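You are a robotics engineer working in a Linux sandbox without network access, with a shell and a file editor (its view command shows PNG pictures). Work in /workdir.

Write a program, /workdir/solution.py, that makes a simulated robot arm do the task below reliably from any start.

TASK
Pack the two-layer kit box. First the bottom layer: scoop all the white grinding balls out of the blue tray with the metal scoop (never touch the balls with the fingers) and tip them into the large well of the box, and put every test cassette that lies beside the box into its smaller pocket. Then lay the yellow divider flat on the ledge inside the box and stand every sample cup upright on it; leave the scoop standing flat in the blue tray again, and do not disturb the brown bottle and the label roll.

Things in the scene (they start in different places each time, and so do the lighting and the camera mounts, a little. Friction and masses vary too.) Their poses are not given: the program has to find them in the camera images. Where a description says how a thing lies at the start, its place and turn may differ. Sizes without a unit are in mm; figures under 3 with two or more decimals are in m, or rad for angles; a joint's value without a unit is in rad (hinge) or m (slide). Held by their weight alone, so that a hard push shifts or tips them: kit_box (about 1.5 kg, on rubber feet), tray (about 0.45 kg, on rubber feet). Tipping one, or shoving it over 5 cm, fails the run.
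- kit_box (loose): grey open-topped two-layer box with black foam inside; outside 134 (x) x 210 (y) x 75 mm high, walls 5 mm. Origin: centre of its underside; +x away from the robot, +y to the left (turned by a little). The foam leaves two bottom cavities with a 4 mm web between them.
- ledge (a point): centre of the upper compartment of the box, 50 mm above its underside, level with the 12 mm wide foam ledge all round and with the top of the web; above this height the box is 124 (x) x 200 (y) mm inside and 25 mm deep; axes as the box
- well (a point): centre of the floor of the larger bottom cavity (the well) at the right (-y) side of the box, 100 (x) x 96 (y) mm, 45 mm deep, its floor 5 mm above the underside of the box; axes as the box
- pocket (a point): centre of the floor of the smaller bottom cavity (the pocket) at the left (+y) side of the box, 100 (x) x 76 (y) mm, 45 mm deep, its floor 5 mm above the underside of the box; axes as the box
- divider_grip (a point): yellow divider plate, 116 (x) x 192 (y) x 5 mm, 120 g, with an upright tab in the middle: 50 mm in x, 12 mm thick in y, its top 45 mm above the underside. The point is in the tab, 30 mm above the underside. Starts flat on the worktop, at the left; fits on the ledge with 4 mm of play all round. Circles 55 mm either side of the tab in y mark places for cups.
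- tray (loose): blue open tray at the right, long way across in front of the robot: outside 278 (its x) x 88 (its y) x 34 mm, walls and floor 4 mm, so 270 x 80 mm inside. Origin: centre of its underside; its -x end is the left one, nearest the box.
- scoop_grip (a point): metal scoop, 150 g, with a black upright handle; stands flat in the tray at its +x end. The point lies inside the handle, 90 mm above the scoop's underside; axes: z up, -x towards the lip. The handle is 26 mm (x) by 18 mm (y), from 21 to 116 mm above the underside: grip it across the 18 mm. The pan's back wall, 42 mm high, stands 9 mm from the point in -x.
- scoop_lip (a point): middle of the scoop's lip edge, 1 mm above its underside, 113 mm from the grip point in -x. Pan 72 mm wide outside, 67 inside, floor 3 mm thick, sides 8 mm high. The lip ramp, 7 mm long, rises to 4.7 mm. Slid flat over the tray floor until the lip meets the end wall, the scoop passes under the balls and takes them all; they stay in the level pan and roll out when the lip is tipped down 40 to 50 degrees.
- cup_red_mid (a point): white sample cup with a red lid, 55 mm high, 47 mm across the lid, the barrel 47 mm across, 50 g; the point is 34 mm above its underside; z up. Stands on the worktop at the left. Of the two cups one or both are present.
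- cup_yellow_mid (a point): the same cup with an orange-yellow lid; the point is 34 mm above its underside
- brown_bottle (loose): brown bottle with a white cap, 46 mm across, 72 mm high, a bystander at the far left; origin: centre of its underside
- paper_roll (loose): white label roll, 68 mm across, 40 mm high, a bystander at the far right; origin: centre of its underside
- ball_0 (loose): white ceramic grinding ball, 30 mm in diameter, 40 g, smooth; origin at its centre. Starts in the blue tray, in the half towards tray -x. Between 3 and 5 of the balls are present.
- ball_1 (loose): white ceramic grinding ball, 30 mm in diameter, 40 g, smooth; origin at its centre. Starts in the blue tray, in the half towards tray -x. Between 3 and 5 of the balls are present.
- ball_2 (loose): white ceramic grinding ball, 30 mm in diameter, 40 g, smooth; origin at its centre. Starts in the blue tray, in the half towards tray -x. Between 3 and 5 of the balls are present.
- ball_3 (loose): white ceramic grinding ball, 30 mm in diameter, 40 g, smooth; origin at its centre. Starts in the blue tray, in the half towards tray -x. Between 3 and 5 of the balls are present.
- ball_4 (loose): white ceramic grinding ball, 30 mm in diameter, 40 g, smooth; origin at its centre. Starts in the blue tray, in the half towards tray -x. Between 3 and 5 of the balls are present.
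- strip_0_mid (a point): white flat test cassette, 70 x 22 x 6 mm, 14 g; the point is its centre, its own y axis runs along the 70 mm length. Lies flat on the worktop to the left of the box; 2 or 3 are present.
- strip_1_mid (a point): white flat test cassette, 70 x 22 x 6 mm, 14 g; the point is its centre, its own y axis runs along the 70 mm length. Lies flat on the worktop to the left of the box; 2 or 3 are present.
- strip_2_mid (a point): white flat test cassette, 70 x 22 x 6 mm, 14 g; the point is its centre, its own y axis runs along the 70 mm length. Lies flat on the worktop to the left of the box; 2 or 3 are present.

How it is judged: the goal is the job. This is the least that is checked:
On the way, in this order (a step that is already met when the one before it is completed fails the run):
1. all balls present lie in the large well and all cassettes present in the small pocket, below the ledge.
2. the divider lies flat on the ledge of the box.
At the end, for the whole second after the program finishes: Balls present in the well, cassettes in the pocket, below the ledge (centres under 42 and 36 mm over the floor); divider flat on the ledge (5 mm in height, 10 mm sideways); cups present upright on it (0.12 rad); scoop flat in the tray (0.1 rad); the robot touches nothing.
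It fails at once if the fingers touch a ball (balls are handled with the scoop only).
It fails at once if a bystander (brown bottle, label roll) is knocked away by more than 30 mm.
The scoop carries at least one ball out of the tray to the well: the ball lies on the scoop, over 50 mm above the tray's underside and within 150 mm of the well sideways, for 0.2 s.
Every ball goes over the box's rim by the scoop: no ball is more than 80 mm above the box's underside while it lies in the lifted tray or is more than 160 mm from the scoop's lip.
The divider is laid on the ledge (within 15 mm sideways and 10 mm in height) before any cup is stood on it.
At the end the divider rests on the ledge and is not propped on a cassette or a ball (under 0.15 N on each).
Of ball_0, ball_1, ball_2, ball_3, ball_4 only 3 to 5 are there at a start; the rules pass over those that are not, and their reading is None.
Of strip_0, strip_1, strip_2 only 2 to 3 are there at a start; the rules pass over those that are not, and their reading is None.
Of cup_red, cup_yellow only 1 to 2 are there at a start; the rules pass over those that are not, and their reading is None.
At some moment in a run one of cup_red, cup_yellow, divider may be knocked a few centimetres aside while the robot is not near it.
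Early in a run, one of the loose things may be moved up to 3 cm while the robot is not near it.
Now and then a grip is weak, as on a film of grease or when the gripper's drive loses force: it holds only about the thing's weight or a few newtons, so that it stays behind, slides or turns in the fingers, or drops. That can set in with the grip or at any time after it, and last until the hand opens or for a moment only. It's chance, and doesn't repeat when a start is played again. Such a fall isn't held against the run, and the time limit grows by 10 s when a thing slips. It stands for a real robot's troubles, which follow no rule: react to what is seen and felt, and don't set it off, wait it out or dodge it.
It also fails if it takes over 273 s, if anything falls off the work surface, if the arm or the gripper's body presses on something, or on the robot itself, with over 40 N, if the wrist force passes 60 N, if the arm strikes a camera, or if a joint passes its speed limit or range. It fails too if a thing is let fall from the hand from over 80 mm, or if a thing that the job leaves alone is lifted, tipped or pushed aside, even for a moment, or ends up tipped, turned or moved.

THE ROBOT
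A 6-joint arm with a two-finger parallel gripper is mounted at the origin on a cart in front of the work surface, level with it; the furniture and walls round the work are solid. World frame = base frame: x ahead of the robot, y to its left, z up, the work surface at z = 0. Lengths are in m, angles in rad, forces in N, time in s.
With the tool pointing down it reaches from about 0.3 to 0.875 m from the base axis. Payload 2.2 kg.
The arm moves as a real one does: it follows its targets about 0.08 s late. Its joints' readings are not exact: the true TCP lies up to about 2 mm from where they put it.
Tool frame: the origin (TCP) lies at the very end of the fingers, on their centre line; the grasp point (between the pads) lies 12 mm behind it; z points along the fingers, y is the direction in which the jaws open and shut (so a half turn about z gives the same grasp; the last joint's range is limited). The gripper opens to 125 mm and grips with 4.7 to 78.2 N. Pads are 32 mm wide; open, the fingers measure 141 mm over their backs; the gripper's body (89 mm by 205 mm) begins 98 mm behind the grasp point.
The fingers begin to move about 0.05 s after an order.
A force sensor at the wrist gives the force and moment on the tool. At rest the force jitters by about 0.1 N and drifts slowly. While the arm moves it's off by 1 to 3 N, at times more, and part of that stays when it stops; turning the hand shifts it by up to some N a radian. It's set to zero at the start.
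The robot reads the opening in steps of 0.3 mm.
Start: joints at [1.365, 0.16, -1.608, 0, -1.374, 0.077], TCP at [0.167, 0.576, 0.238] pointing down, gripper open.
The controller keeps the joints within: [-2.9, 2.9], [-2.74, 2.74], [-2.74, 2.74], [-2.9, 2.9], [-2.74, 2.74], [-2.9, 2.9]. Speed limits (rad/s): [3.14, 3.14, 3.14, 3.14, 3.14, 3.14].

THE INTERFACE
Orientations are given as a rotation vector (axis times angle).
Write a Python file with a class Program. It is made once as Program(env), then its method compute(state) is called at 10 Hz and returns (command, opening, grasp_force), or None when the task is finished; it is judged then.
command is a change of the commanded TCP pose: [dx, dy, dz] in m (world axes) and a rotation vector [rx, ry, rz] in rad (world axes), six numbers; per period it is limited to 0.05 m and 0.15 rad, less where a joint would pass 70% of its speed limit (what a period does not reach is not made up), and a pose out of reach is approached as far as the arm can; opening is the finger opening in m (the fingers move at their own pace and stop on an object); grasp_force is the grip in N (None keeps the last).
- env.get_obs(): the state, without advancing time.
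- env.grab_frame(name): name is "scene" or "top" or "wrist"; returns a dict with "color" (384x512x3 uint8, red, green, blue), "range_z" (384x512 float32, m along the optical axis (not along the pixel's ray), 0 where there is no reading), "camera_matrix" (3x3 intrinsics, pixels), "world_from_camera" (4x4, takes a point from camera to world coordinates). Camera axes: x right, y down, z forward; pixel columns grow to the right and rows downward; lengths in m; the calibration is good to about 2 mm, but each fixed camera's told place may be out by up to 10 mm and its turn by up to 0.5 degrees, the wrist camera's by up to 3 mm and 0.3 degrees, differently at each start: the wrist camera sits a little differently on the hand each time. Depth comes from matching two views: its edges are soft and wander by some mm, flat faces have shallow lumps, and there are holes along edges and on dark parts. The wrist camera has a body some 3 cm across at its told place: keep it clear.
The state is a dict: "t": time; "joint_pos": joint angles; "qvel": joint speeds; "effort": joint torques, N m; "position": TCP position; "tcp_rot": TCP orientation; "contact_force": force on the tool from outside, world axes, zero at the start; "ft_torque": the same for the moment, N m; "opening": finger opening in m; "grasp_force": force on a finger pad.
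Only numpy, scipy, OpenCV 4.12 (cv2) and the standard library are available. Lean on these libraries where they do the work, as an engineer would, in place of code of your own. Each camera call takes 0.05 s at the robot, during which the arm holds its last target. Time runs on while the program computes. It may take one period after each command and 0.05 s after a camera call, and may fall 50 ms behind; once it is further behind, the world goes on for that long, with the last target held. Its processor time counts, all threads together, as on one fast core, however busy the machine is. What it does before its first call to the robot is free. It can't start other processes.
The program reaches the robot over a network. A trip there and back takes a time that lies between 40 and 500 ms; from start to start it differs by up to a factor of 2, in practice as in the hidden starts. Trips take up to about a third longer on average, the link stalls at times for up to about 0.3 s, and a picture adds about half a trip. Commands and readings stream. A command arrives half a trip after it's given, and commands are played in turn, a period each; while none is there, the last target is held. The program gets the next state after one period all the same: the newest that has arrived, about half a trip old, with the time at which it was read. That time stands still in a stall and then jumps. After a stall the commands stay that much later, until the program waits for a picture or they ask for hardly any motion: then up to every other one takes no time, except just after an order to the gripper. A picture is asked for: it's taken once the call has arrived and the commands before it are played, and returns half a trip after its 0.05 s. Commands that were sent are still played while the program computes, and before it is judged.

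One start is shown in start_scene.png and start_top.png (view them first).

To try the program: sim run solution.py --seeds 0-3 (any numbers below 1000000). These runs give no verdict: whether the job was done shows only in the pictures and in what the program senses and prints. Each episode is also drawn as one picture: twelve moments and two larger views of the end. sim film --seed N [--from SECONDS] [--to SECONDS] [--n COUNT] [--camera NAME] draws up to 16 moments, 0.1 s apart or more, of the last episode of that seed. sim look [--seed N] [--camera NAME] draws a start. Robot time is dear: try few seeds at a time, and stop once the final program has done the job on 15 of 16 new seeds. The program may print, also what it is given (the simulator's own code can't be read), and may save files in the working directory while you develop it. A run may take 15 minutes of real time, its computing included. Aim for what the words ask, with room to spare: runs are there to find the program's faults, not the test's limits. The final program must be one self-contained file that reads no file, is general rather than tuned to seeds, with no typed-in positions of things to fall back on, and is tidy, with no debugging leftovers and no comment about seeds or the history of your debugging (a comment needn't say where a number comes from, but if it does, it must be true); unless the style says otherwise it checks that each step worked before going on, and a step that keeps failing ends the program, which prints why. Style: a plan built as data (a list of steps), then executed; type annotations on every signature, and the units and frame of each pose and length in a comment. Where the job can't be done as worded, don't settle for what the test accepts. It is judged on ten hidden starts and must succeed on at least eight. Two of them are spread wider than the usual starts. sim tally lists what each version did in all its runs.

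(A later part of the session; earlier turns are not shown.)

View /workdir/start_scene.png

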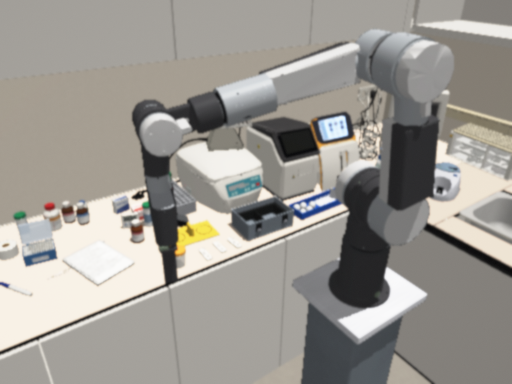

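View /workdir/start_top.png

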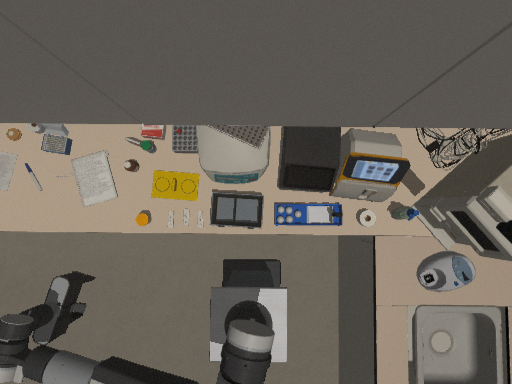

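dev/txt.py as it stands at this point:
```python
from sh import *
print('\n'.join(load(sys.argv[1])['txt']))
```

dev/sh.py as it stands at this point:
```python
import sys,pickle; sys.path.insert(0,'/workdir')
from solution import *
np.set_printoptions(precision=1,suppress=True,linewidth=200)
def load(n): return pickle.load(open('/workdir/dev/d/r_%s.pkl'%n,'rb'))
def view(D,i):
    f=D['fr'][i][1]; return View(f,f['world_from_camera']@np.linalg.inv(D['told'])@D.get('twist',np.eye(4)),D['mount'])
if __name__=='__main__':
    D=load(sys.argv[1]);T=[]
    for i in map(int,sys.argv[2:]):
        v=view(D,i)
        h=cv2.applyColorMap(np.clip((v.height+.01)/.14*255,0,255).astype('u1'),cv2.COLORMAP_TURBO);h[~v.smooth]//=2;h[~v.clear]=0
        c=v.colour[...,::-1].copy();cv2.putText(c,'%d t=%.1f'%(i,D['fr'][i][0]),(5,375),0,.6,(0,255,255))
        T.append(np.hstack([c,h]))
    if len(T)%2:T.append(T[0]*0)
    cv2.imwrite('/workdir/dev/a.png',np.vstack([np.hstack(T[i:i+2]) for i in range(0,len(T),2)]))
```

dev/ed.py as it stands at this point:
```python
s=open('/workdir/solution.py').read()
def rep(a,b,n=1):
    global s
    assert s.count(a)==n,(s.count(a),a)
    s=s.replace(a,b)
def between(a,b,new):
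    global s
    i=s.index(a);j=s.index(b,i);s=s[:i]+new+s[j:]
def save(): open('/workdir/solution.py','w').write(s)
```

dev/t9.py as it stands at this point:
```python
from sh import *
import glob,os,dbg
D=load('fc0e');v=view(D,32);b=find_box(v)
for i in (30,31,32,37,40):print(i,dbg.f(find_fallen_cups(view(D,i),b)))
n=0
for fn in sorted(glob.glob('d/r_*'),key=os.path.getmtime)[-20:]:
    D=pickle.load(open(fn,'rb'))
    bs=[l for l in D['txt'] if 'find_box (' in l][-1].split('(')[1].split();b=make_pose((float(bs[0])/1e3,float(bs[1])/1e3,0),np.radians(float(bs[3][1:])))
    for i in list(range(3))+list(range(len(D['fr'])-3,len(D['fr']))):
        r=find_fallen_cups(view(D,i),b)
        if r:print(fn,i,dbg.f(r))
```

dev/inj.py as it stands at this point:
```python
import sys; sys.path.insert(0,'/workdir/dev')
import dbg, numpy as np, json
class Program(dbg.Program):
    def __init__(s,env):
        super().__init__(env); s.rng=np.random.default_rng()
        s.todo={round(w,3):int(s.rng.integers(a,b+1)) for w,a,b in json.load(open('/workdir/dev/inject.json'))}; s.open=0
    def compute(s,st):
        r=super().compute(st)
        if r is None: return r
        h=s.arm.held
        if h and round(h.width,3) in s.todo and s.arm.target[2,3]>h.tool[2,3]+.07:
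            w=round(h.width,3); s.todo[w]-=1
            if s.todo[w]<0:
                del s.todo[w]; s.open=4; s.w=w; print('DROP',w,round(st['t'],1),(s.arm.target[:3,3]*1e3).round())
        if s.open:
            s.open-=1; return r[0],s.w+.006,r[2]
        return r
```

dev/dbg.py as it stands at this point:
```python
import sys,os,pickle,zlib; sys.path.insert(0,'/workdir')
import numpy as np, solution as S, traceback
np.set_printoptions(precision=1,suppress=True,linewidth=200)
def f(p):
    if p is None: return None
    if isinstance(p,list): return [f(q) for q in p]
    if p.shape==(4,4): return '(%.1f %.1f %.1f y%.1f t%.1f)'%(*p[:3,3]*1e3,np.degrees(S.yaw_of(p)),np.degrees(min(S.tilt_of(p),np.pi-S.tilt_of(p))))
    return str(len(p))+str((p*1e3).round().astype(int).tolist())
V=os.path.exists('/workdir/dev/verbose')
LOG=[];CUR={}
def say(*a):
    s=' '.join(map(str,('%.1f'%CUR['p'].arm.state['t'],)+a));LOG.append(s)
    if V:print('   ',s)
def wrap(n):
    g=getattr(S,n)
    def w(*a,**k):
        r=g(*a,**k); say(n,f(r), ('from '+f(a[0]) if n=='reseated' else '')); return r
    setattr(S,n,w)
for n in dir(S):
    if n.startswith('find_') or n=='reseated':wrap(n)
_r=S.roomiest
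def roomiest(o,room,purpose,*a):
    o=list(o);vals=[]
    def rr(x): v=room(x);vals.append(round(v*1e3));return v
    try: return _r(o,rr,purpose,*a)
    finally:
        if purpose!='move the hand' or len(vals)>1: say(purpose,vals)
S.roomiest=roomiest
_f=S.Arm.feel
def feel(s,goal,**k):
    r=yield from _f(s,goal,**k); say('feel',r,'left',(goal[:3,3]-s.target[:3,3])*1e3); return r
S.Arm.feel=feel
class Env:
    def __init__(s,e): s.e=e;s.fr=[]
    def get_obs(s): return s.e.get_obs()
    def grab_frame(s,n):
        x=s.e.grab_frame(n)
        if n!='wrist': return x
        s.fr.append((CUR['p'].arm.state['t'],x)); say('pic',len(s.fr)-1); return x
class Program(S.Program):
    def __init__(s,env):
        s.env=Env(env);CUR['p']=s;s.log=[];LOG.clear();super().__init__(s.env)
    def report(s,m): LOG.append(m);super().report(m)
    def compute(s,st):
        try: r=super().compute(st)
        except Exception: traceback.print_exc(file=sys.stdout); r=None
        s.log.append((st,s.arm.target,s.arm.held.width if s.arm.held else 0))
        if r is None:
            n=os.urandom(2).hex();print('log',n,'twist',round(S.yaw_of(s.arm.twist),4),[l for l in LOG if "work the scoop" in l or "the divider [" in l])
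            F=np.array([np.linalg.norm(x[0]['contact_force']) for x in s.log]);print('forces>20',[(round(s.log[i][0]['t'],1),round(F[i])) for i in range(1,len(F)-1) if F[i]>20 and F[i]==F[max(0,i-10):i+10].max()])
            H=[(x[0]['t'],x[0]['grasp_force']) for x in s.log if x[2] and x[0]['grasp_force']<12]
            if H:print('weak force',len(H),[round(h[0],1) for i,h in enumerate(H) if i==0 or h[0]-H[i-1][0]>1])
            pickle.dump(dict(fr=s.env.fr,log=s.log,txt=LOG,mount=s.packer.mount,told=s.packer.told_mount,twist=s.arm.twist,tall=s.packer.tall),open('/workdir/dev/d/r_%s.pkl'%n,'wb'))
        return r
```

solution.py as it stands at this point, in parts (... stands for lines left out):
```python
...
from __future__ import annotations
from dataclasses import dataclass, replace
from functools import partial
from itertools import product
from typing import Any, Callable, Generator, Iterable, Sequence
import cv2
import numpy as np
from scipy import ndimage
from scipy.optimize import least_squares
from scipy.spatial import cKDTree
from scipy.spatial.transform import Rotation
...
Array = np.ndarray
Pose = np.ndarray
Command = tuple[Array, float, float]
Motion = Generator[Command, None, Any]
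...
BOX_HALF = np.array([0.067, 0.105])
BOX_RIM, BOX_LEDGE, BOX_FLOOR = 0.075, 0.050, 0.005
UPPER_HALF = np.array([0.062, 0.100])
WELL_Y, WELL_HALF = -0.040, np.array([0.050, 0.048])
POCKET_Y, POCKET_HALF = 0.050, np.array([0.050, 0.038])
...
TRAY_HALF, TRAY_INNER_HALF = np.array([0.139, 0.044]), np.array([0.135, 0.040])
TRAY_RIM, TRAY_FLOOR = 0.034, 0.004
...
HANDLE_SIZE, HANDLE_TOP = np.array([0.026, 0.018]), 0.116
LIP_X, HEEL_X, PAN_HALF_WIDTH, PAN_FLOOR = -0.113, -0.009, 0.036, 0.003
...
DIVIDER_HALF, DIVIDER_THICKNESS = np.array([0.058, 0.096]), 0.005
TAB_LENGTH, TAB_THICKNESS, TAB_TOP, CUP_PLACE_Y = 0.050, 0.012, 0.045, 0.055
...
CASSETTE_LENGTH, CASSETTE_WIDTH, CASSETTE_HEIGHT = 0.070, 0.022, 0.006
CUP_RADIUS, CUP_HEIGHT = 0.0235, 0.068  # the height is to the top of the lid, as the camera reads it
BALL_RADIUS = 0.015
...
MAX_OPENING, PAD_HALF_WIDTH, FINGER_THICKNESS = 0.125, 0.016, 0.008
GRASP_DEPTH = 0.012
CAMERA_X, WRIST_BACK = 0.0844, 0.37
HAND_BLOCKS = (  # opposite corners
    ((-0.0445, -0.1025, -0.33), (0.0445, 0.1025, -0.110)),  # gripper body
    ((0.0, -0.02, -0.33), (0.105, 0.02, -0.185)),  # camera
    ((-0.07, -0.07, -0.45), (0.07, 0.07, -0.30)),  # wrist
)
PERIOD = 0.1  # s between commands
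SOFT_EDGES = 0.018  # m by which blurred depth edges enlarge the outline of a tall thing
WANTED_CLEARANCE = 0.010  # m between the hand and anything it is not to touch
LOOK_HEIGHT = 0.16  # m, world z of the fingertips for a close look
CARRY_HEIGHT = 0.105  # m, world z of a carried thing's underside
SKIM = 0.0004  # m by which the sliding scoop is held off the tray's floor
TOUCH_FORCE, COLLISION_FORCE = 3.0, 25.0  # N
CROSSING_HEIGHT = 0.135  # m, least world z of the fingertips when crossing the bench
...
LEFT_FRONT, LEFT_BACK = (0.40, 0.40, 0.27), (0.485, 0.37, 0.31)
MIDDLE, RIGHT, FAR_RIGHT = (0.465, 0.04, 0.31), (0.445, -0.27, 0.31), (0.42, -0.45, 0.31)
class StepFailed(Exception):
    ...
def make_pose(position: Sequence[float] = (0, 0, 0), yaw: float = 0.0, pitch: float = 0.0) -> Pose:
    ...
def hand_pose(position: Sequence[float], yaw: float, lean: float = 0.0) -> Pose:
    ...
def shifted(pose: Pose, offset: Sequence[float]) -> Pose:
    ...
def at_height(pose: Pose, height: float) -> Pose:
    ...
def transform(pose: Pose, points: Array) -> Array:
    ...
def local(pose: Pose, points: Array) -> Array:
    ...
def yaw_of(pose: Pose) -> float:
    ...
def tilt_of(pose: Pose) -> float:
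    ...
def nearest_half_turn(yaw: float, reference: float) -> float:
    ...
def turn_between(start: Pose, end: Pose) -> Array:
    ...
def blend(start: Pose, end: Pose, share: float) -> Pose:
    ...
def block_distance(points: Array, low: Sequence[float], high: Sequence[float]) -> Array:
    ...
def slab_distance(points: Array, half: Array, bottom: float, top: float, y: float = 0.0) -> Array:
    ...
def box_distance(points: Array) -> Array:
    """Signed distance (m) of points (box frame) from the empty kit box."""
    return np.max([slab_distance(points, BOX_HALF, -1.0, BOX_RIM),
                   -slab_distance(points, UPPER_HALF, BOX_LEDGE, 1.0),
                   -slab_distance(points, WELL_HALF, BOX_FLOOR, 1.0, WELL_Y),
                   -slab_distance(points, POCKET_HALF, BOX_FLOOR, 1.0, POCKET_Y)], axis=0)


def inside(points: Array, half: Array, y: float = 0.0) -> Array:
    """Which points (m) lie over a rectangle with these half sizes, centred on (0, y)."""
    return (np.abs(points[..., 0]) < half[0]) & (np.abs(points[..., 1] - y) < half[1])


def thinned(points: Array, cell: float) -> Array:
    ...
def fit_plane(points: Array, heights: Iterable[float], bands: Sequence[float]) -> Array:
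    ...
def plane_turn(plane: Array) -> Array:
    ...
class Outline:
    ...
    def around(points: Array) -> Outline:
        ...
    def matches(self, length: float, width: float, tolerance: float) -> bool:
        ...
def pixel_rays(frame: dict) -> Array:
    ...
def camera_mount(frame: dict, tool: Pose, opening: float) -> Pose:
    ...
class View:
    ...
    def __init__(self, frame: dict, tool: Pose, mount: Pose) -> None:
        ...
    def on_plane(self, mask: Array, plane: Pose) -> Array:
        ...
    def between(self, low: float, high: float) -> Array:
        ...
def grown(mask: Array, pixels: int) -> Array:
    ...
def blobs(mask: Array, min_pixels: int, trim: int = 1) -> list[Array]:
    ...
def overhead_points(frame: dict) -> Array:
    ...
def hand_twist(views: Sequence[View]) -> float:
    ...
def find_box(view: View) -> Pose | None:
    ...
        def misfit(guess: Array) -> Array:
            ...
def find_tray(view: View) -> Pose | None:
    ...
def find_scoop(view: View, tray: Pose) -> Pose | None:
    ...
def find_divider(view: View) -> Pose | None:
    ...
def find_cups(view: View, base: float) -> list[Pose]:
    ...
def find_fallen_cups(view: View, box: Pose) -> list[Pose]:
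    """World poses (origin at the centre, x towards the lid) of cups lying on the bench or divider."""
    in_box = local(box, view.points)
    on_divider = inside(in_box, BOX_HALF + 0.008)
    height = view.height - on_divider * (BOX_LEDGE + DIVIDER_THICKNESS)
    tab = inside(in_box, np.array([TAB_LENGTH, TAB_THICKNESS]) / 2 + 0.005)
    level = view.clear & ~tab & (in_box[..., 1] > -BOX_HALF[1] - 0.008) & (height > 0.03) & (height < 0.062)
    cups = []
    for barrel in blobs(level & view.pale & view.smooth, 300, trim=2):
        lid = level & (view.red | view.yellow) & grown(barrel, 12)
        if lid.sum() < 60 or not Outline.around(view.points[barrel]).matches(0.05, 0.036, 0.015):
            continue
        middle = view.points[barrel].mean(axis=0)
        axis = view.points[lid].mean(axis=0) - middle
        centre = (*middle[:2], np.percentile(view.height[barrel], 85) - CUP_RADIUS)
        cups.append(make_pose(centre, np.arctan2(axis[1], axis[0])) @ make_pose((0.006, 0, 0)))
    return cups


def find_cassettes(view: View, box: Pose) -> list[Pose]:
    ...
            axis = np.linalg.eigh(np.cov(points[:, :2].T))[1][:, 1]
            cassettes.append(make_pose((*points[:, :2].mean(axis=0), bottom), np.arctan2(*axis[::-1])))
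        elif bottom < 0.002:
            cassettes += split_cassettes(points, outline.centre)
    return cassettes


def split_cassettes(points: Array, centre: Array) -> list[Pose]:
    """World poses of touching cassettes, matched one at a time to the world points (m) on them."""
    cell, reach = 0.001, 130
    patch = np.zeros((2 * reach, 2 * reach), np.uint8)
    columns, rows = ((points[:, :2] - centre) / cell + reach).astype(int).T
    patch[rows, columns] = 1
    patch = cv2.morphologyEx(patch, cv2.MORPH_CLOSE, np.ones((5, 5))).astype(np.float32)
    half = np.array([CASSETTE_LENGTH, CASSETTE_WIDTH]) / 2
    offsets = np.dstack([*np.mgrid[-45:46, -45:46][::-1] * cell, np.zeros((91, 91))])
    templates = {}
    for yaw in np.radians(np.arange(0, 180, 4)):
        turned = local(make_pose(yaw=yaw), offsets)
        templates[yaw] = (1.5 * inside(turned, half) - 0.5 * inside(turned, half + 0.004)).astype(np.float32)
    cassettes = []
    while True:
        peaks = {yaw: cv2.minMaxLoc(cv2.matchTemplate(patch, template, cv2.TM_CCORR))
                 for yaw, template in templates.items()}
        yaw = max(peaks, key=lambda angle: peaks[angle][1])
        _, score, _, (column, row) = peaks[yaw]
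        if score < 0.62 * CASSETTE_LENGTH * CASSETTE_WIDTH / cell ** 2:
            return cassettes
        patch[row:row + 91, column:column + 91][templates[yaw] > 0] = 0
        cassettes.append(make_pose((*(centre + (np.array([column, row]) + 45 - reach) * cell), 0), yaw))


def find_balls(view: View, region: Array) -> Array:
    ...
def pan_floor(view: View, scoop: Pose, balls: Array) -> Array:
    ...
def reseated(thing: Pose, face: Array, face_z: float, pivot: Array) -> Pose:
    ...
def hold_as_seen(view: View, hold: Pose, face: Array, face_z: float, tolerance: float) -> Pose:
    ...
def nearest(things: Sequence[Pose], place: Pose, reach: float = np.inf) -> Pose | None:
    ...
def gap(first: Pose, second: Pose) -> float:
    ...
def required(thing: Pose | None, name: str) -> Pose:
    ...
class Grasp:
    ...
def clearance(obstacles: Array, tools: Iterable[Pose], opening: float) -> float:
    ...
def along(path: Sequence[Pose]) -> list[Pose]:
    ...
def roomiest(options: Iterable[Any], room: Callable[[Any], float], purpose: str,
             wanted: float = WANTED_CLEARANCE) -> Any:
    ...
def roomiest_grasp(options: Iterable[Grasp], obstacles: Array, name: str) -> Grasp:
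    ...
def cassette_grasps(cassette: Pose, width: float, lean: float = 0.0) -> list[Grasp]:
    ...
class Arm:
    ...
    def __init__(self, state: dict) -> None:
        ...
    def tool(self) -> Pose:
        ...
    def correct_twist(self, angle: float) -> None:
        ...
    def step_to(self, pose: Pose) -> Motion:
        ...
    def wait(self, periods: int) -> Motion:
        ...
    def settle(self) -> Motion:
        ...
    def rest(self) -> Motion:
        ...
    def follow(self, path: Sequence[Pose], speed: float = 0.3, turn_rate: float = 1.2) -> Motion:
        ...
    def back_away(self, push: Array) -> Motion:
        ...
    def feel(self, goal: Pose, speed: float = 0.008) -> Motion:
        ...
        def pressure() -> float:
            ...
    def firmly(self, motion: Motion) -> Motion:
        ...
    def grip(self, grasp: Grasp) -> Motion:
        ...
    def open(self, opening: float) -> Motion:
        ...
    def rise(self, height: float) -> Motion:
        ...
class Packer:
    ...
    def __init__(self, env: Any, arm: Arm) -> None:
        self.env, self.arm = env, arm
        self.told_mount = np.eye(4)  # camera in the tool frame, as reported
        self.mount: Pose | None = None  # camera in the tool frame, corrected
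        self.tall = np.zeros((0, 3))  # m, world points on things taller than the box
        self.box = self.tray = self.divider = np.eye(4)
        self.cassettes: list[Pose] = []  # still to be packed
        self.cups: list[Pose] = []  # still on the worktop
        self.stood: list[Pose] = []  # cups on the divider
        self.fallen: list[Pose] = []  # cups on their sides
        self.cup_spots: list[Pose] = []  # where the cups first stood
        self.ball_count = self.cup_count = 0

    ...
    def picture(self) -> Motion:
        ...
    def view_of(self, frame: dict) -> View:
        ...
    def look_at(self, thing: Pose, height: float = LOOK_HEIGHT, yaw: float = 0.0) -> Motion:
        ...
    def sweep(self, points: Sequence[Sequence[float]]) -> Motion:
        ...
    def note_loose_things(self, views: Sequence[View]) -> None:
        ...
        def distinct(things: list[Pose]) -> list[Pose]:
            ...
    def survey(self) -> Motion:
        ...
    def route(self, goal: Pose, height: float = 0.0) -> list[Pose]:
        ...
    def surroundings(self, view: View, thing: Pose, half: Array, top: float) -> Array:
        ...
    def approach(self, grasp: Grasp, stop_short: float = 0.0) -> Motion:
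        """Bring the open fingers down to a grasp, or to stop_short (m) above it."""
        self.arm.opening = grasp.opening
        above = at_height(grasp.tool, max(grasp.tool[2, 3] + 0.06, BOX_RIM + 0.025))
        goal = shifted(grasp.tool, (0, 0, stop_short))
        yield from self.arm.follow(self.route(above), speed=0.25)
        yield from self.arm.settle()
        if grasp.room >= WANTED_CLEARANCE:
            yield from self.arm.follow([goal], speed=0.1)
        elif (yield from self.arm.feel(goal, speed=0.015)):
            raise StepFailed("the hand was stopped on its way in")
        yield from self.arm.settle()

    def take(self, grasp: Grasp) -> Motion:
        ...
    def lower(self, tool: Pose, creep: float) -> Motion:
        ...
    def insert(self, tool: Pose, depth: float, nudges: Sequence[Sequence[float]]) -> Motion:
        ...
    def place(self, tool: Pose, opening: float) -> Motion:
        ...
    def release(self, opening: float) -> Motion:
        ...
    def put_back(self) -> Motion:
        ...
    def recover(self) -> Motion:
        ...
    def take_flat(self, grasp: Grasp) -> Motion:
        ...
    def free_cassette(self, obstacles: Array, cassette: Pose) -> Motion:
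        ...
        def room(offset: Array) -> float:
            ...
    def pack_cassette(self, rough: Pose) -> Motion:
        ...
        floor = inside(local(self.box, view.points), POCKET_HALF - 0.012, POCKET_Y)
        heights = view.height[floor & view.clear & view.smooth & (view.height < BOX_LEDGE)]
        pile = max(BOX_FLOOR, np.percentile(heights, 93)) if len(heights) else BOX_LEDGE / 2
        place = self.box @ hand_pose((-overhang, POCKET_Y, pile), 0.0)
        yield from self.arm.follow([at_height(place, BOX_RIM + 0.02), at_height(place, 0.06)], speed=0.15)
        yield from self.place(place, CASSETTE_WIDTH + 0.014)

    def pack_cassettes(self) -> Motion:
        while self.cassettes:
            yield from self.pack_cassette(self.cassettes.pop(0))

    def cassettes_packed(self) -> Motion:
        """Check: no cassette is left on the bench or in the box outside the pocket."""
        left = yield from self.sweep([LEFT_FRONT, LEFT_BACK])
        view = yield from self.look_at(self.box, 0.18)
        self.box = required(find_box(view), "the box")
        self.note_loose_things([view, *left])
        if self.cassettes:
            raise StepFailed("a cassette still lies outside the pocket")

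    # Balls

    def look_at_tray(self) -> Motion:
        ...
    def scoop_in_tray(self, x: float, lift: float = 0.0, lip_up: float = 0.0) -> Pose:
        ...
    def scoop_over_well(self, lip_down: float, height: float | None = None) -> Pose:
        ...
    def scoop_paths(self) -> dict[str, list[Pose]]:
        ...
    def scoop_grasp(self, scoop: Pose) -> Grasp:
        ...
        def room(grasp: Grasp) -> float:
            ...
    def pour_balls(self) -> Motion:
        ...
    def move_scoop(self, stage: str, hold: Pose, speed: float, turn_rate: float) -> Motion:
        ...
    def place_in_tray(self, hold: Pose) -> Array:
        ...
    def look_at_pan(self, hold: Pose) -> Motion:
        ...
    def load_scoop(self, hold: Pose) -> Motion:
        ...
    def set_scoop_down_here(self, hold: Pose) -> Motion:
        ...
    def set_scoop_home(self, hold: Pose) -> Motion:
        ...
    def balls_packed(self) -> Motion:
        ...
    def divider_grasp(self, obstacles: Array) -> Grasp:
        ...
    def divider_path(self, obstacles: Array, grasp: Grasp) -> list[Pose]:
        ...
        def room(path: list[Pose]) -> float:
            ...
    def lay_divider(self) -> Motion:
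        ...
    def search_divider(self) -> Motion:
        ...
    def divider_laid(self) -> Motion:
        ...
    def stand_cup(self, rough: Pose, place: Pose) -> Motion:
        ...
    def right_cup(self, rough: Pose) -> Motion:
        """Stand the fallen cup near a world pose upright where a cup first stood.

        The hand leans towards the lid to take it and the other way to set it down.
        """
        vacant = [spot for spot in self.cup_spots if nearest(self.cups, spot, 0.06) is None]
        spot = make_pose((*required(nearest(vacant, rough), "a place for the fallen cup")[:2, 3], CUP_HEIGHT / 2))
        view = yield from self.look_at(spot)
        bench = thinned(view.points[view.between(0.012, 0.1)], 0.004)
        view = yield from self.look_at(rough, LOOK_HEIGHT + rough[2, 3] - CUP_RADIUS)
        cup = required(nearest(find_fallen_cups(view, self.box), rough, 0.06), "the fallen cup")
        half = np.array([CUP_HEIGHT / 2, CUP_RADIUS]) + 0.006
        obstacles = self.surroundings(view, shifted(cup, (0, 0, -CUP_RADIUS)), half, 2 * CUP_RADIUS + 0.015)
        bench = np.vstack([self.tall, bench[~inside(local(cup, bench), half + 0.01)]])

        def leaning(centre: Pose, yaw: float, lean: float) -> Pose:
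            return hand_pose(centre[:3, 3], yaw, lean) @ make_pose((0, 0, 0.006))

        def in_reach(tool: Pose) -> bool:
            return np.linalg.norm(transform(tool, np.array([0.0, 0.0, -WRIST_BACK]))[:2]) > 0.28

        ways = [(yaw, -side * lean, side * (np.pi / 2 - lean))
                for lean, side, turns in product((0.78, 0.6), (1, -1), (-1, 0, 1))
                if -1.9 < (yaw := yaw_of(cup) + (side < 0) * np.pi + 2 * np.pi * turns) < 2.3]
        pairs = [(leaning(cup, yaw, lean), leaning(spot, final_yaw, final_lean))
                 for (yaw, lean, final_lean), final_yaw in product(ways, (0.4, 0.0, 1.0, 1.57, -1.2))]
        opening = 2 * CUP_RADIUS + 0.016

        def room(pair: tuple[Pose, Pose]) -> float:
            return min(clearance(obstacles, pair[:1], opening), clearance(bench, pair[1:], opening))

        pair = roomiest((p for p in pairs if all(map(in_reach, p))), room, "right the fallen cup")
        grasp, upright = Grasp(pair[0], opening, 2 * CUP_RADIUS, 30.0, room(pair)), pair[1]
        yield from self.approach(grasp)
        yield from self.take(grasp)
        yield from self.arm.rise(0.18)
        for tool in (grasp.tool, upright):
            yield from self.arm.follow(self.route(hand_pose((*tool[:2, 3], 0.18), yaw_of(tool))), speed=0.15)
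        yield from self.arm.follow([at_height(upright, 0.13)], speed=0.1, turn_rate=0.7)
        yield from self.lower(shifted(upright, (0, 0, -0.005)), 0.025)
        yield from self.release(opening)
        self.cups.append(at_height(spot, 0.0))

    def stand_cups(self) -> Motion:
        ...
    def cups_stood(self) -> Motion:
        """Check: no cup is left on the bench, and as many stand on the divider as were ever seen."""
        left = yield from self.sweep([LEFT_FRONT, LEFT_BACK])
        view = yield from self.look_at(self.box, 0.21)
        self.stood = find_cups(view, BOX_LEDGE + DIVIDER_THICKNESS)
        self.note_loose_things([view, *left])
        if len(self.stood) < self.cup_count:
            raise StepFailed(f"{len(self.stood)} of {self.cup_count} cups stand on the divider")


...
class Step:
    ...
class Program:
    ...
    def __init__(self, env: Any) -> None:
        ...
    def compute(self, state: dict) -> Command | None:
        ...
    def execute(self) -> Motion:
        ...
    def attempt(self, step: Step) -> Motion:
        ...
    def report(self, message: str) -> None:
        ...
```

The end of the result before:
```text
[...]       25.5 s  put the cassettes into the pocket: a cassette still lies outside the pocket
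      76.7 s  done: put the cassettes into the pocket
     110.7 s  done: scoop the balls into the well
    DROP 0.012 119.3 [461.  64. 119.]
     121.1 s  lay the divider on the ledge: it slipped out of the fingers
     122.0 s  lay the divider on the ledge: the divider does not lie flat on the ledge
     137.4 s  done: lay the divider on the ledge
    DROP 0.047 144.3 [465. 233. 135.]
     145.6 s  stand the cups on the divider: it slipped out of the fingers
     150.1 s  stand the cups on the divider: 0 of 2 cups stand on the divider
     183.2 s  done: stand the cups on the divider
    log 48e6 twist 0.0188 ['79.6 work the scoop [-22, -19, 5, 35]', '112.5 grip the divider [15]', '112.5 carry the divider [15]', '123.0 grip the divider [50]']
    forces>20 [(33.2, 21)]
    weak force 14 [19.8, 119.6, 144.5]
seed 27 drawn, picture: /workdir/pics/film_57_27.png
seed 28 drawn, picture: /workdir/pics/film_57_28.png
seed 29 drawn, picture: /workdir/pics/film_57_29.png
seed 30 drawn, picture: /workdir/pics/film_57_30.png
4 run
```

```bash
cd /workdir; python3 dev/txt.py deb0 | grep -v find_cups | sed -n '/done: survey/,/done: put/p;/done: scoop/,/keeps catching/p' | cut -c1-200; sim film --seed 28 --from 113 --to 128 --n 16 --camera wrist; ls -la dev/d | tail -3; du -sh dev/d
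```

View /workdir/pics/part_6_28.png

```text
done: survey the bench
11.2 pic 5
11.2 find_cassettes ['(461.1 278.7 0.0 y87.9 t0.0)', '(406.7 221.7 0.0 y110.5 t0.0)'] 
11.2 grip a cassette [28]
16.9 feel True left [-0.  -0.  -6.9]
put the cassettes into the pocket: it slipped out of the fingers
22.2 pic 6
23.2 pic 7
25.6 pic 8
25.6 find_box (467.9 0.9 0.0 y-2.6 t0.0) 
25.6 find_cassettes [] 
25.6 find_cassettes ['(461.6 279.3 0.0 y87.9 t0.0)'] 
25.6 find_cassettes ['(461.7 280.1 0.0 y86.3 t0.0)'] 
25.6 find_fallen_cups [] 
25.6 find_fallen_cups [] 
25.6 find_fallen_cups [] 
put the cassettes into the pocket: a cassette still lies outside the pocket
27.5 pic 9
27.5 find_cassettes ['(461.5 278.3 0.0 y89.0 t0.0)'] 
27.5 grip a cassette [36]
33.0 feel True left [ 0.   0.  -6.3]
36.5 pic 10
36.5 find_box (467.6 1.5 0.0 y-2.6 t0.0) 
41.4 feel True left [ -0.    0.  -16.1]
51.7 feel True left [-0.   0.  -6.4]
put the cassettes into the pocket: it was stopped before it was down
55.7 pic 11
56.7 pic 12
59.1 pic 13
59.1 find_box (467.8 0.8 0.0 y-2.7 t0.0) 
59.1 find_cassettes [] 
59.1 find_cassettes ['(461.3 282.3 0.0 y88.5 t0.0)'] 
59.1 find_cassettes ['(462.4 279.7 0.0 y86.4 t0.0)'] 
59.1 find_fallen_cups [] 
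59.1 find_fallen_cups [] 
59.1 find_fallen_cups [] 
put the cassettes into the pocket: a cassette still lies outside the pocket
61.3 pic 14
61.3 find_cassettes ['(461.9 281.4 0.0 y89.5 t0.0)'] 
61.3 grip a cassette [36]
66.7 feel True left [ 0.  -0.  -6.3]
70.2 pic 15
70.2 find_box (467.6 1.5 0.0 y-2.5 t0.0) 
76.4 feel True left [ 0.  -0.  -6.7]
80.0 pic 16
81.0 pic 17
83.6 pic 18
83.6 find_box (467.9 0.7 0.0 y-2.8 t0.0) 
83.6 find_cassettes [] 
83.6 find_cassettes [] 
83.6 find_cassettes [] 
83.6 find_fallen_cups [] 
83.6 find_fallen_cups [] 
83.6 find_fallen_cups [] 
done: put the cassettes into the pocket
done: scoop the balls into the well
120.4 pic 26
120.4 find_divider (568.5 338.6 0.1 y26.2 t0.2) 
120.4 grip the divider [50]
120.4 carry the divider [22]
128.7 pic 27
128.7 reseated (464.5 9.4 66.8 y-2.4 t8.5) from (468.4 0.5 106.4 y-2.7 t0.3)
lay the divider on the ledge: it slipped out of the fingers
130.8 pic 28
130.8 find_divider (467.3 8.3 66.5 y-1.5 t8.5) 
lay the divider on the ledge: the divider does not lie flat on the ledge
131.7 pic 29
131.7 find_divider (467.2 8.1 66.5 y-1.6 t8.6) 
131.7 grip the divider [41]
136.9 pic 30
136.9 reseated (468.0 1.1 105.2 y-2.7 t0.2) from (468.0 1.2 106.3 y-2.7 t0.3)
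140.6 feel True left [ -0.   0. -31.]
144.6 feel True left [ -0.    0.  -31.1]
148.7 feel True left [ -0.   -0.  -30.8]
152.8 feel True left [  0.    0.  -30.9]
157.0 feel True left [ -0.   -0.  -30.3]
166.3 feel True left [ 0.   0.  -3.4]
lay the divider on the ledge: it keeps catching on the rim
picture: /workdir/pics/part_6_28.png
-rw-r--r-- 1 agent agent 13866896 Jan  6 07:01 s_32ff20.pkl
-rw-r--r-- 1 agent agent 13866896 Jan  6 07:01 s_aff0e0.pkl
-rw-r--r-- 1 agent agent 13866896 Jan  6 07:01 s_e89e40.pkl
2.0G	dev/d
```

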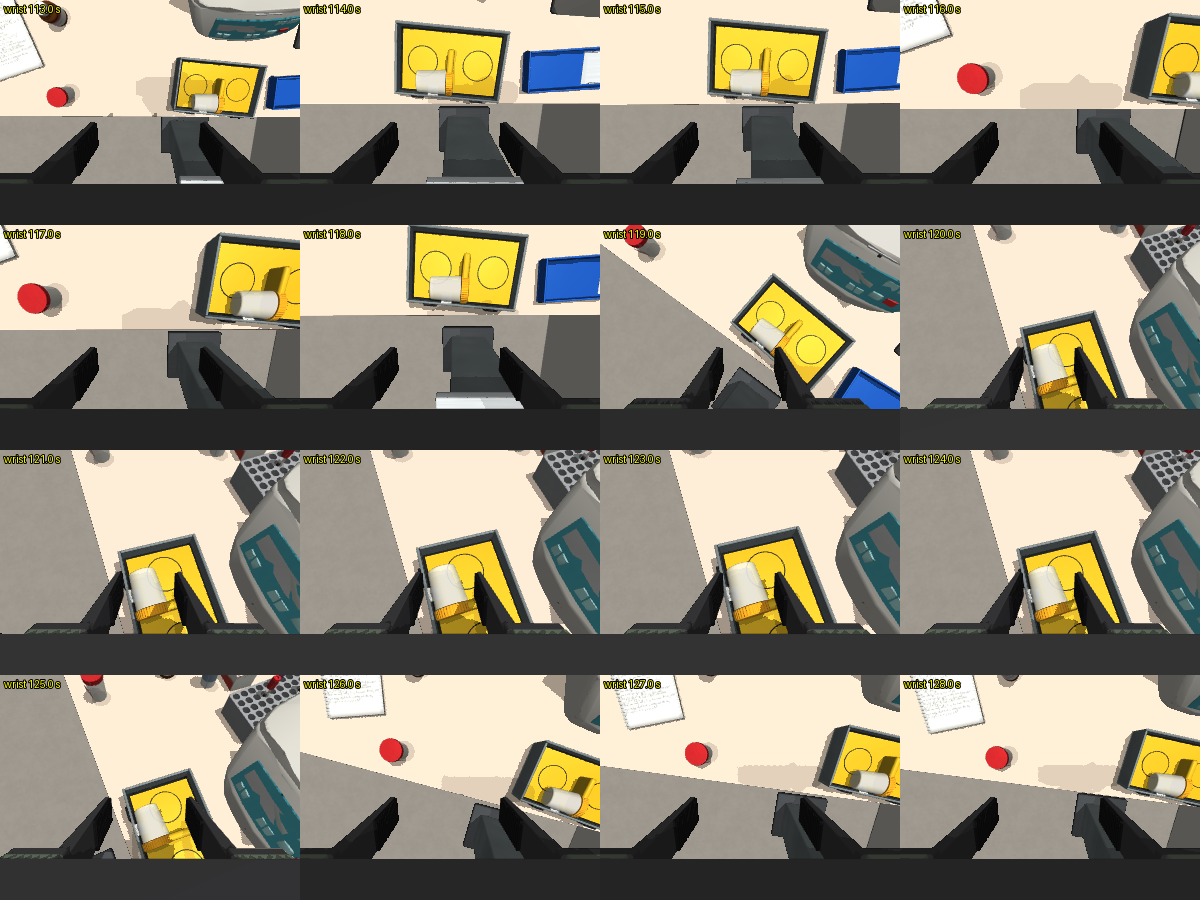

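```bash
cd /workdir; python3 dev/sh.py deb0 8 10 18 28; cd dev/d; ls -t r_* | tail -n +25 | xargs rm; sed -i "s/s.fr.append((CUR\['p'\].arm.state\['t'\],x))/s.fr.append((CUR['p'].arm.state['t'],x if len(s.fr)<44 else None))/" ../dbg.py
```

View /workdir/dev/a.png

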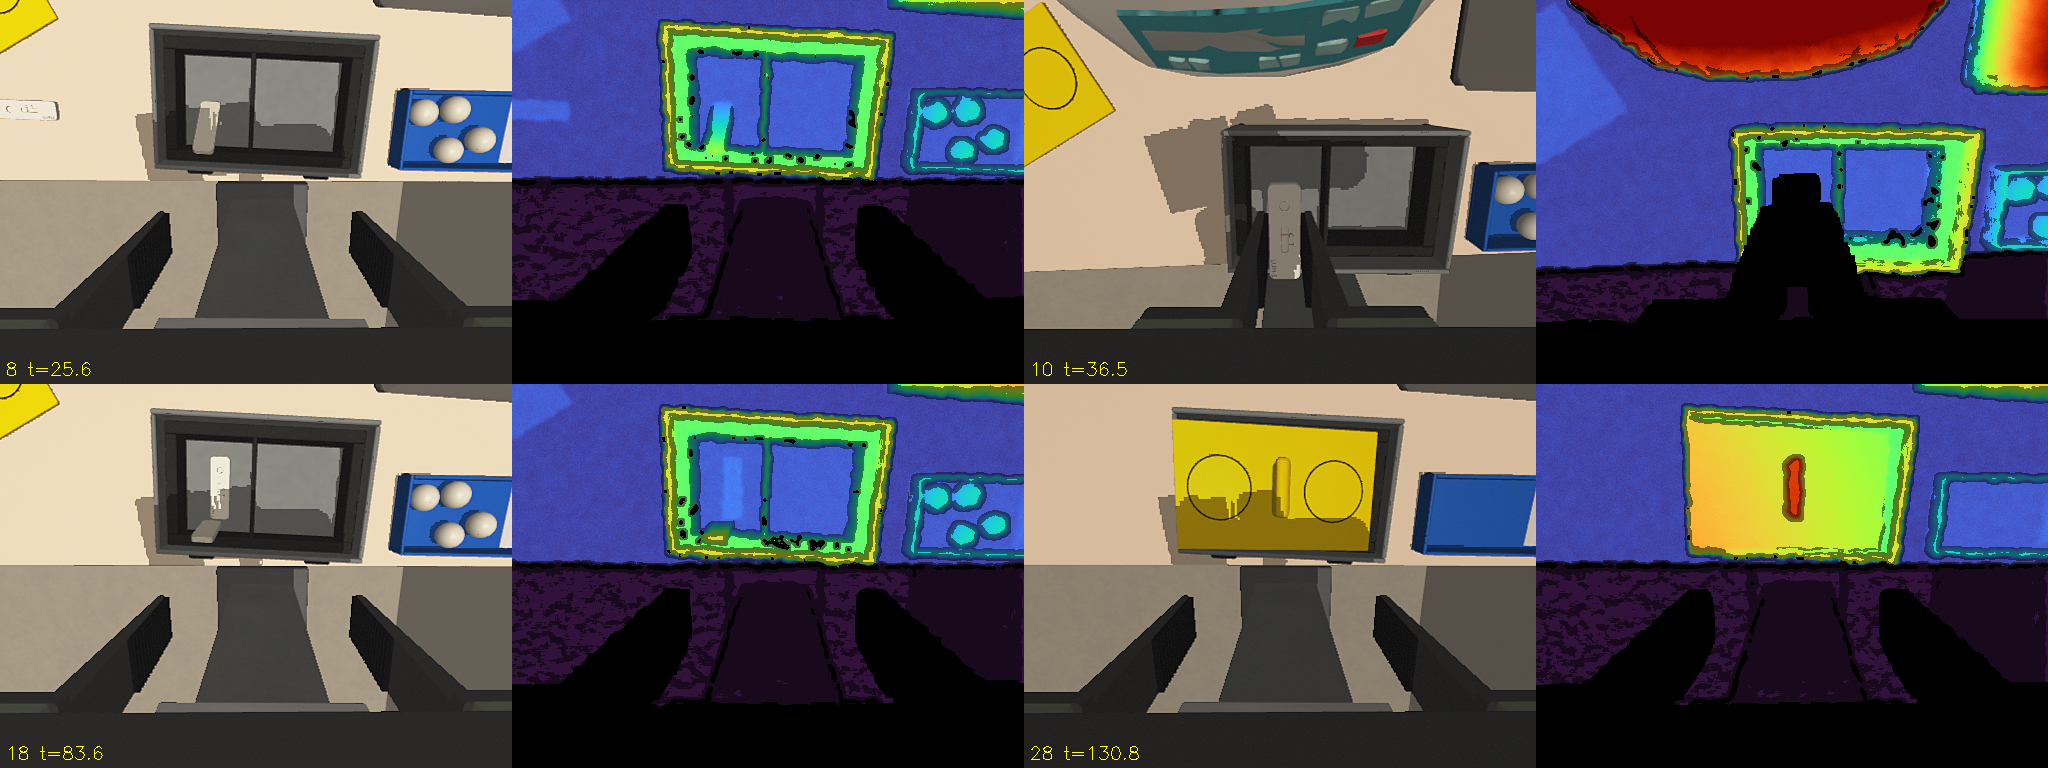

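```bash
cd /workdir/dev; python3 - <<'E'
from ed import *
rep("def split_cassettes(",'''def find_leaning_cassettes(view: View, box: Pose) -> list[Pose]:
    """World poses of cassettes propped up in or against the box.

    The origin is on the upper part of the cassette and x runs down its slope.
    """
    in_box = local(box, view.points)
    near = inside(in_box, BOX_HALF + (0.0, 0.03), 0.03)
    sloping = near & view.smooth & (view.height > 0.027) & (box_distance(in_box) > 0.003)
    above_ledge = inside(in_box, UPPER_HALF - 0.009) & (view.height > BOX_LEDGE + 0.006)
    cassettes = []
    for blob in blobs((sloping | above_ledge) & view.clear & view.pale, 120, trim=2):
        points = view.points[blob]
        normal = np.linalg.eigh(np.cov(points.T))[1][:, 0]
        normal *= np.sign(normal[2])
        if normal[2] < np.cos(0.3):
            cassettes.append(make_pose(points.mean(axis=0), np.arctan2(normal[1], normal[0]), np.arccos(normal[2])))
    return cassettes


def split_cassettes(''')
rep('''def inside(points''','''def box_surface(box: Pose) -> Array:
    """World points (m) on the rim, the ledge and the floors of the kit box."""
    grid = np.array(np.meshgrid(np.arange(-0.066, 0.067, 0.002), np.arange(-0.104, 0.105, 0.002),
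                                (BOX_FLOOR, BOX_LEDGE, BOX_RIM))).reshape(3, -1).T
    return transform(box, grid[np.abs(box_distance(grid)) < 1e-6])


def inside(points''')
rep('''        self.cups: list[Pose] = []  # still on''','''        self.leaning: list[Pose] = []  # cassettes propped up in or against the box
        self.cups: list[Pose] = []  # still on''')
rep('''    def pack_cassettes(self) -> Motion:
''','''    def lay_cassette_down(self, cassette: Pose) -> Motion:
        """Lift a leaning cassette and stand its foot at one end of the pocket, so it falls flat."""
        downhill = make_pose(cassette[:3, 3], yaw_of(cassette))
        yaw = nearest_half_turn(yaw_of(cassette), 0.1)
        options = [Grasp(hand_pose(transform(downhill, np.array([x, 0, -depth])), yaw),
                         CASSETTE_WIDTH + play, CASSETTE_WIDTH, 20.0)
                   for play, depth, x in product((0.018, 0.01), (0.014, 0.007), (0, 0.006, 0.012))]
        grasp = roomiest_grasp(options, np.vstack([self.tall, box_surface(self.box)]), "a leaning cassette")
        yield from self.approach(replace(grasp, room=0.0))
        yield from self.take(grasp)

        run = min((cassette[2, 3] - BOX_FLOOR) / np.tan(tilt_of(cassette)), 0.045)  # m to its foot
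        foot = local(grasp.tool, transform(downhill, np.array([run, 0, 0])))[0]
        place = self.box @ hand_pose((np.sign(foot) * 0.032 - foot, POCKET_Y, grasp.tool[2, 3]), 0.0)
        yield from self.arm.rise(0.15)
        yield from self.arm.follow(self.route(at_height(place, 0.15)), speed=0.15)
        yield from self.lower(place, 0.035)
        yield from self.release(grasp.opening)

    def pack_cassettes(self) -> Motion:
        """Lay down any cassette that is propped up, then pack those that lie loose."""
        while self.leaning:
            yield from self.lay_cassette_down(self.leaning.pop(0))
''')
between("        self.note_loose_things([view, *left])\n        if self.cassettes:","\n    # Balls",'''        self.note_loose_things([view, *left])
        self.leaning = find_leaning_cassettes(view, self.box)
        self.cassettes = [cassette for cassette in self.cassettes if nearest(self.leaning, cassette, 0.025) is None]
        if self.cassettes or self.leaning:
            raise StepFailed("not every cassette lies down in the pocket")
''')
rep("no cassette is left on the bench or in the box outside the pocket.","no cassette is left on the bench, outside the pocket or sticking up out of it.")
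rep('''        elif (yield from self.arm.feel(goal, speed=0.015)):
            raise''','''        elif (yield from self.arm.feel(goal, speed=0.015)) and self.arm.target[2, 3] > goal[2, 3] + 0.003:
            raise''')
# fallen cup
between("        middle = view.points[barrel].mean","        centre = (*middle",'''        middle = view.points[barrel].mean(axis=0)
        x, y, z = (view.points[barrel] - middle).T
        a, b, c = np.linalg.lstsq(np.c_[x * x, x * y, y * y, x, y, np.ones_like(x)], z, rcond=None)[0][:3]
        axis = np.linalg.eigh([[a, b / 2], [b / 2, c]])[1][:, 1]  # the direction it does not curve in
        axis *= np.sign(axis @ (view.points[lid].mean(axis=0) - middle)[:2])
''')
between("        def leaning(centre","        def in_reach",'''        def leaning(yaw: float, lean: float, depth: float) -> Pose:
            """Tool pose with the pads' lowest corner a depth (m) below the cup's centre."""
            corner = shifted(cup, (0, 0, -depth))[:3, 3]
            return hand_pose(corner, yaw, lean) @ make_pose((np.sign(lean) * PAD_HALF_WIDTH, 0, 0))

''')
between("        ways = [(yaw, -side","        opening = 2 * CUP_RADIUS + 0.016",'''        yaws = [(yaw, side) for side, turns in product((1, -1), (-1, 0, 1))
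                if -1.9 < (yaw := yaw_of(cup) + (side < 0) * np.pi + 2 * np.pi * turns) < 2.3]
        pairs = []
        for depth, lean, (yaw, side), final_yaw in product((0.014, 0.002), (0.78, 0.6), yaws,
                                                           (0.4, 0.0, 1.0, 1.57, -1.2)):
            tool = leaning(yaw, -side * lean, depth)
            lid_up = spot @ make_pose(yaw=final_yaw + (side < 0) * np.pi, pitch=-np.pi / 2)
            pairs.append((tool, lid_up @ np.linalg.inv(cup) @ tool))
''')
rep('''        bench = np.vstack([self.tall, bench[''','''        obstacles = np.vstack([obstacles, box_surface(self.box)])
        bench = np.vstack([self.tall, bench[''')
rep('''        grasp, upright = Grasp(pair[0], opening, 2 * CUP_RADIUS, 30.0, room(pair)), pair[1]''','''        grasp, upright = Grasp(pair[0], opening, 2 * CUP_RADIUS - 0.002, 30.0, room=0.0), pair[1]''')
save()
E
cat > t9.py <<'E'
from sh import *
import glob,os,dbg
D=load('fc0e');v=view(D,32);b=find_box(v)
for i in (32,37,40):print(i,dbg.f(find_fallen_cups(view(D,i),b)))
for fn in sorted(glob.glob('d/r_*'),key=os.path.getmtime):
    try:D=pickle.load(open(fn,'rb'))
    except Exception: continue
    T=D['txt'];n=0
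    for k,l in enumerate(T[:-2]):
        if ' pic ' in l and 'find_box' in T[k+1] and 'find_cassettes' in T[k+2]:
            i=int(l.split()[-1]);v=view(D,i);r=find_leaning_cassettes(v,find_box(v));n+=1
            if r:print(fn,i,dbg.f(r))
    print(n,end=' ')
E
python3 t9.py
```

```text
32 ['(453.9 35.1 77.9 y-93.8 t0.0)']
37 ['(454.1 35.0 77.9 y-93.5 t0.0)']
40 ['(454.2 35.3 77.9 y-93.5 t0.0)']
1 1 1 1 1 6 1 1 1 2 1 2 2 1 1 1 1 2 2 2 2 2 d/r_deb0.pkl 8 ['(435.6 60.6 43.7 y-0.5 t43.0)']
d/r_deb0.pkl 13 ['(429.5 59.6 47.9 y-0.6 t53.0)']
d/r_deb0.pkl 18 ['(422.5 59.4 68.5 y0.0 t74.7)']
3
```

```bash
cd /workdir; cat > dev/inj2.py <<'E'
import sys; sys.path.insert(0,'/workdir/dev')
import inj, numpy as np, json
class Program(inj.Program):
    def __init__(s,env):
        super().__init__(env); s.plan[:]=[s.plan[i] for i in json.load(open('/workdir/dev/steps.json'))]
E
echo '[0,1,3,4]' > dev/steps.json; echo '[[0.022,8,12],[0.047,11,15]]' > dev/inject.json; sim run dev/inj2.py --seeds 28,29,33,34,35,36
```

```text
seed 28: ran (114.77 s, 2.93 s of it while the program computed)
  peaks (forces smoothed over 0.04 s; joint_speed as a share of its limit): {'wrist_N': 12.31, 'joint_speed': 0.43}
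  printed:
       7.0 s  done: survey the bench
    DROP 0.022 18.9 [457. 183. 135.]
      20.2 s  put the cassettes into the pocket: it slipped out of the fingers
      24.6 s  put the cassettes into the pocket: not every cassette lies down in the pocket
      46.8 s  done: put the cassettes into the pocket
      65.5 s  done: lay the divider on the ledge
    DROP 0.047 72.3 [462.  78. 135.]
      73.5 s  stand the cups on the divider: it slipped out of the fingers
      78.1 s  stand the cups on the divider: 0 of 2 cups stand on the divider
      81.9 s  stand the cups on the divider: there is no room to right the fallen cup
      86.7 s  stand the cups on the divider: 0 of 2 cups stand on the divider
      90.6 s  stand the cups on the divider: there is no room to right the fallen cup
      95.5 s  stand the cups on the divider: 0 of 2 cups stand on the divider
      99.3 s  stand the cups on the divider: there is no room to right the fallen cup
     104.0 s  stand the cups on the divider: 0 of 2 cups stand on the divider
     108.0 s  stand the cups on the divider: there is no room to right the fallen cup
     113.0 s  stand the cups on the divider: 0 of 2 cups stand on the divider
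     113.0 s  giving up: could not stand the cups on the divider in 5 tries
    log 479e twist 0.0149 ['48.8 grip the divider [27]', '48.8 carry the divider [28]']
    forces>20 []
    weak force 9 [19.1, 72.5]
seed 29: ran (132.56 s, 2.3 s of it while the program computed)
  peaks (forces smoothed over 0.04 s; joint_speed as a share of its limit): {'wrist_N': 20.38, 'joint_speed': 0.51}
  printed:
       7.2 s  done: survey the bench
    DROP 0.022 19.6 [464.  65. 135.]
      21.2 s  put the cassettes into the pocket: it slipped out of the fingers
      26.3 s  put the cassettes into the pocket: not every cassette lies down in the pocket
      49.7 s  done: put the cassettes into the pocket
      69.6 s  done: lay the divider on the ledge
      78.2 s  stand the cups on the divider: the grip has gone weak
      82.6 s  stand the cups on the divider: 0 of 1 cups stand on the divider
      93.0 s  stand the cups on the divider: the grip has gone weak
      97.2 s  stand the cups on the divider: 0 of 1 cups stand on the divider
    DROP 0.047 105.2 [460. 242. 135.]
     106.5 s  stand the cups on the divider: it slipped out of the fingers
     111.3 s  stand the cups on the divider: 0 of 1 cups stand on the divider
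     130.8 s  done: stand the cups on the divider
    log 8e29 twist 0.0225 ['52.0 grip the divider [50]', '52.0 carry the divider [22]']
    forces>20 [(16.0, 26)]
    weak force 42 [19.8, 74.9, 88.9, 105.5]
seed 33: ran (175.28 s, 3.43 s of it while the program computed)
  peaks (forces smoothed over 0.04 s; joint_speed as a share of its limit): {'wrist_N': 16.39, 'joint_speed': 0.4}
  printed:
       7.1 s  done: survey the bench
    DROP 0.022 19.7 [452.  36. 135.]
      21.0 s  put the cassettes into the pocket: it slipped out of the fingers
      26.4 s  put the cassettes into the pocket: not every cassette lies down in the pocket
      37.7 s  put the cassettes into the pocket: the grip has gone weak
      42.4 s  put the cassettes into the pocket: not every cassette lies down in the pocket
     113.8 s  done: put the cassettes into the pocket
     123.3 s  lay the divider on the ledge: the grip has gone weak
     125.0 s  lay the divider on the ledge: the divider in the box is not in sight
     144.0 s  done: lay the divider on the ledge
     149.6 s  stand the cups on the divider: 0 of 1 cups stand on the divider
     155.8 s  stand the cups on the divider: 0 of 1 cups stand on the divider
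     161.8 s  stand the cups on the divider: 0 of 1 cups stand on the divider
     167.7 s  stand the cups on the divider: 0 of 1 cups stand on the divider
     173.5 s  stand the cups on the divider: 0 of 1 cups stand on the divider
     173.5 s  giving up: could not stand the cups on the divider in 5 tries
    log 219e twist 0.0139 ['115.9 grip the divider [17]', '115.9 carry the divider [23]', '126.7 grip the divider [17]', '126.7 carry the divider [20]']
    forces>20 []
    weak force 35 [19.9, 34.3, 119.6]
seed 34: ran (142.44 s, 1.83 s of it while the program computed)
  peaks (forces smoothed over 0.04 s; joint_speed as a share of its limit): {'wrist_N': 22.31, 'joint_speed': 0.68}
  printed:
       7.3 s  done: survey the bench
    DROP 0.022 18.7 [463.  78. 135.]
      20.3 s  put the cassettes into the pocket: it slipped out of the fingers
      25.0 s  put the cassettes into the pocket: not every cassette lies down in the pocket
      46.5 s  done: put the cassettes into the pocket
      66.5 s  done: lay the divider on the ledge
    DROP 0.047 73.5 [462. 143. 135.]
      74.8 s  stand the cups on the divider: it slipped out of the fingers
      79.9 s  stand the cups on the divider: 0 of 2 cups stand on the divider
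     140.7 s  done: stand the cups on the divider
    log 612b twist 0.0185 ['48.6 grip the divider [18]', '48.6 carry the divider [19]']
    forces>20 [(31.1, 21), (133.2, 22)]
    weak force 9 [18.9, 73.8]
seed 35: ran (151.59 s, 1.86 s of it while the program computed)
  peaks (forces smoothed over 0.04 s; joint_speed as a share of its limit): {'wrist_N': 17.92, 'joint_speed': 0.67}
  printed:
       7.0 s  done: survey the bench
    DROP 0.022 18.8 [455. 243. 135.]
      20.1 s  put the cassettes into the pocket: it slipped out of the fingers
      24.6 s  put the cassettes into the pocket: not every cassette lies down in the pocket
      62.1 s  done: put the cassettes into the pocket
      72.0 s  lay the divider on the ledge: the grip has gone weak
      74.0 s  lay the divider on the ledge: the divider in the box is not in sight
      92.5 s  done: lay the divider on the ledge
    DROP 0.047 100.0 [460. 202. 135.]
     101.5 s  stand the cups on the divider: it slipped out of the fingers
     106.2 s  stand the cups on the divider: 0 of 1 cups stand on the divider
     149.9 s  done: stand the cups on the divider
    log e094 twist 0.019 ['64.3 grip the divider [50]', '64.3 carry the divider [37]', '75.8 grip the divider [50]', '75.8 carry the divider [37]']
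    forces>20 []
    weak force 12 [19.0, 67.9, 100.2]
seed 36: ran (144.54 s, 2.03 s of it while the program computed)
  peaks (forces smoothed over 0.04 s; joint_speed as a share of its limit): {'wrist_N': 16.44, 'joint_speed': 0.65}
  printed:
       7.1 s  done: survey the bench
    DROP 0.022 20.1 [467.  75. 135.]
      21.4 s  put the cassettes into the pocket: it slipped out of the fingers
      26.4 s  put the cassettes into the pocket: not every cassette lies down in the pocket
      65.5 s  done: put the cassettes into the pocket
      84.9 s  done: lay the divider on the ledge
    DROP 0.047 92.0 [455. 152. 135.]
      93.3 s  stand the cups on the divider: it slipped out of the fingers
      98.5 s  stand the cups on the divider: 0 of 1 cups stand on the divider
     142.8 s  done: stand the cups on the divider
    log 626b twist 0.0187 ['67.9 grip the divider [50]', '67.9 carry the divider [35]']
    forces>20 []
    weak force 42 [20.3, 37.7, 92.2, 112.3]
seed 28 drawn, picture: /workdir/pics/film_63_28.png
seed 29 drawn, picture: /workdir/pics/film_63_29.png
seed 33 drawn, picture: /workdir/pics/film_63_33.png
seed 34 drawn, picture: /workdir/pics/film_63_34.png
seed 35 drawn, picture: /workdir/pics/film_63_35.png
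seed 36 drawn, picture: /workdir/pics/film_63_36.png
6 run
```

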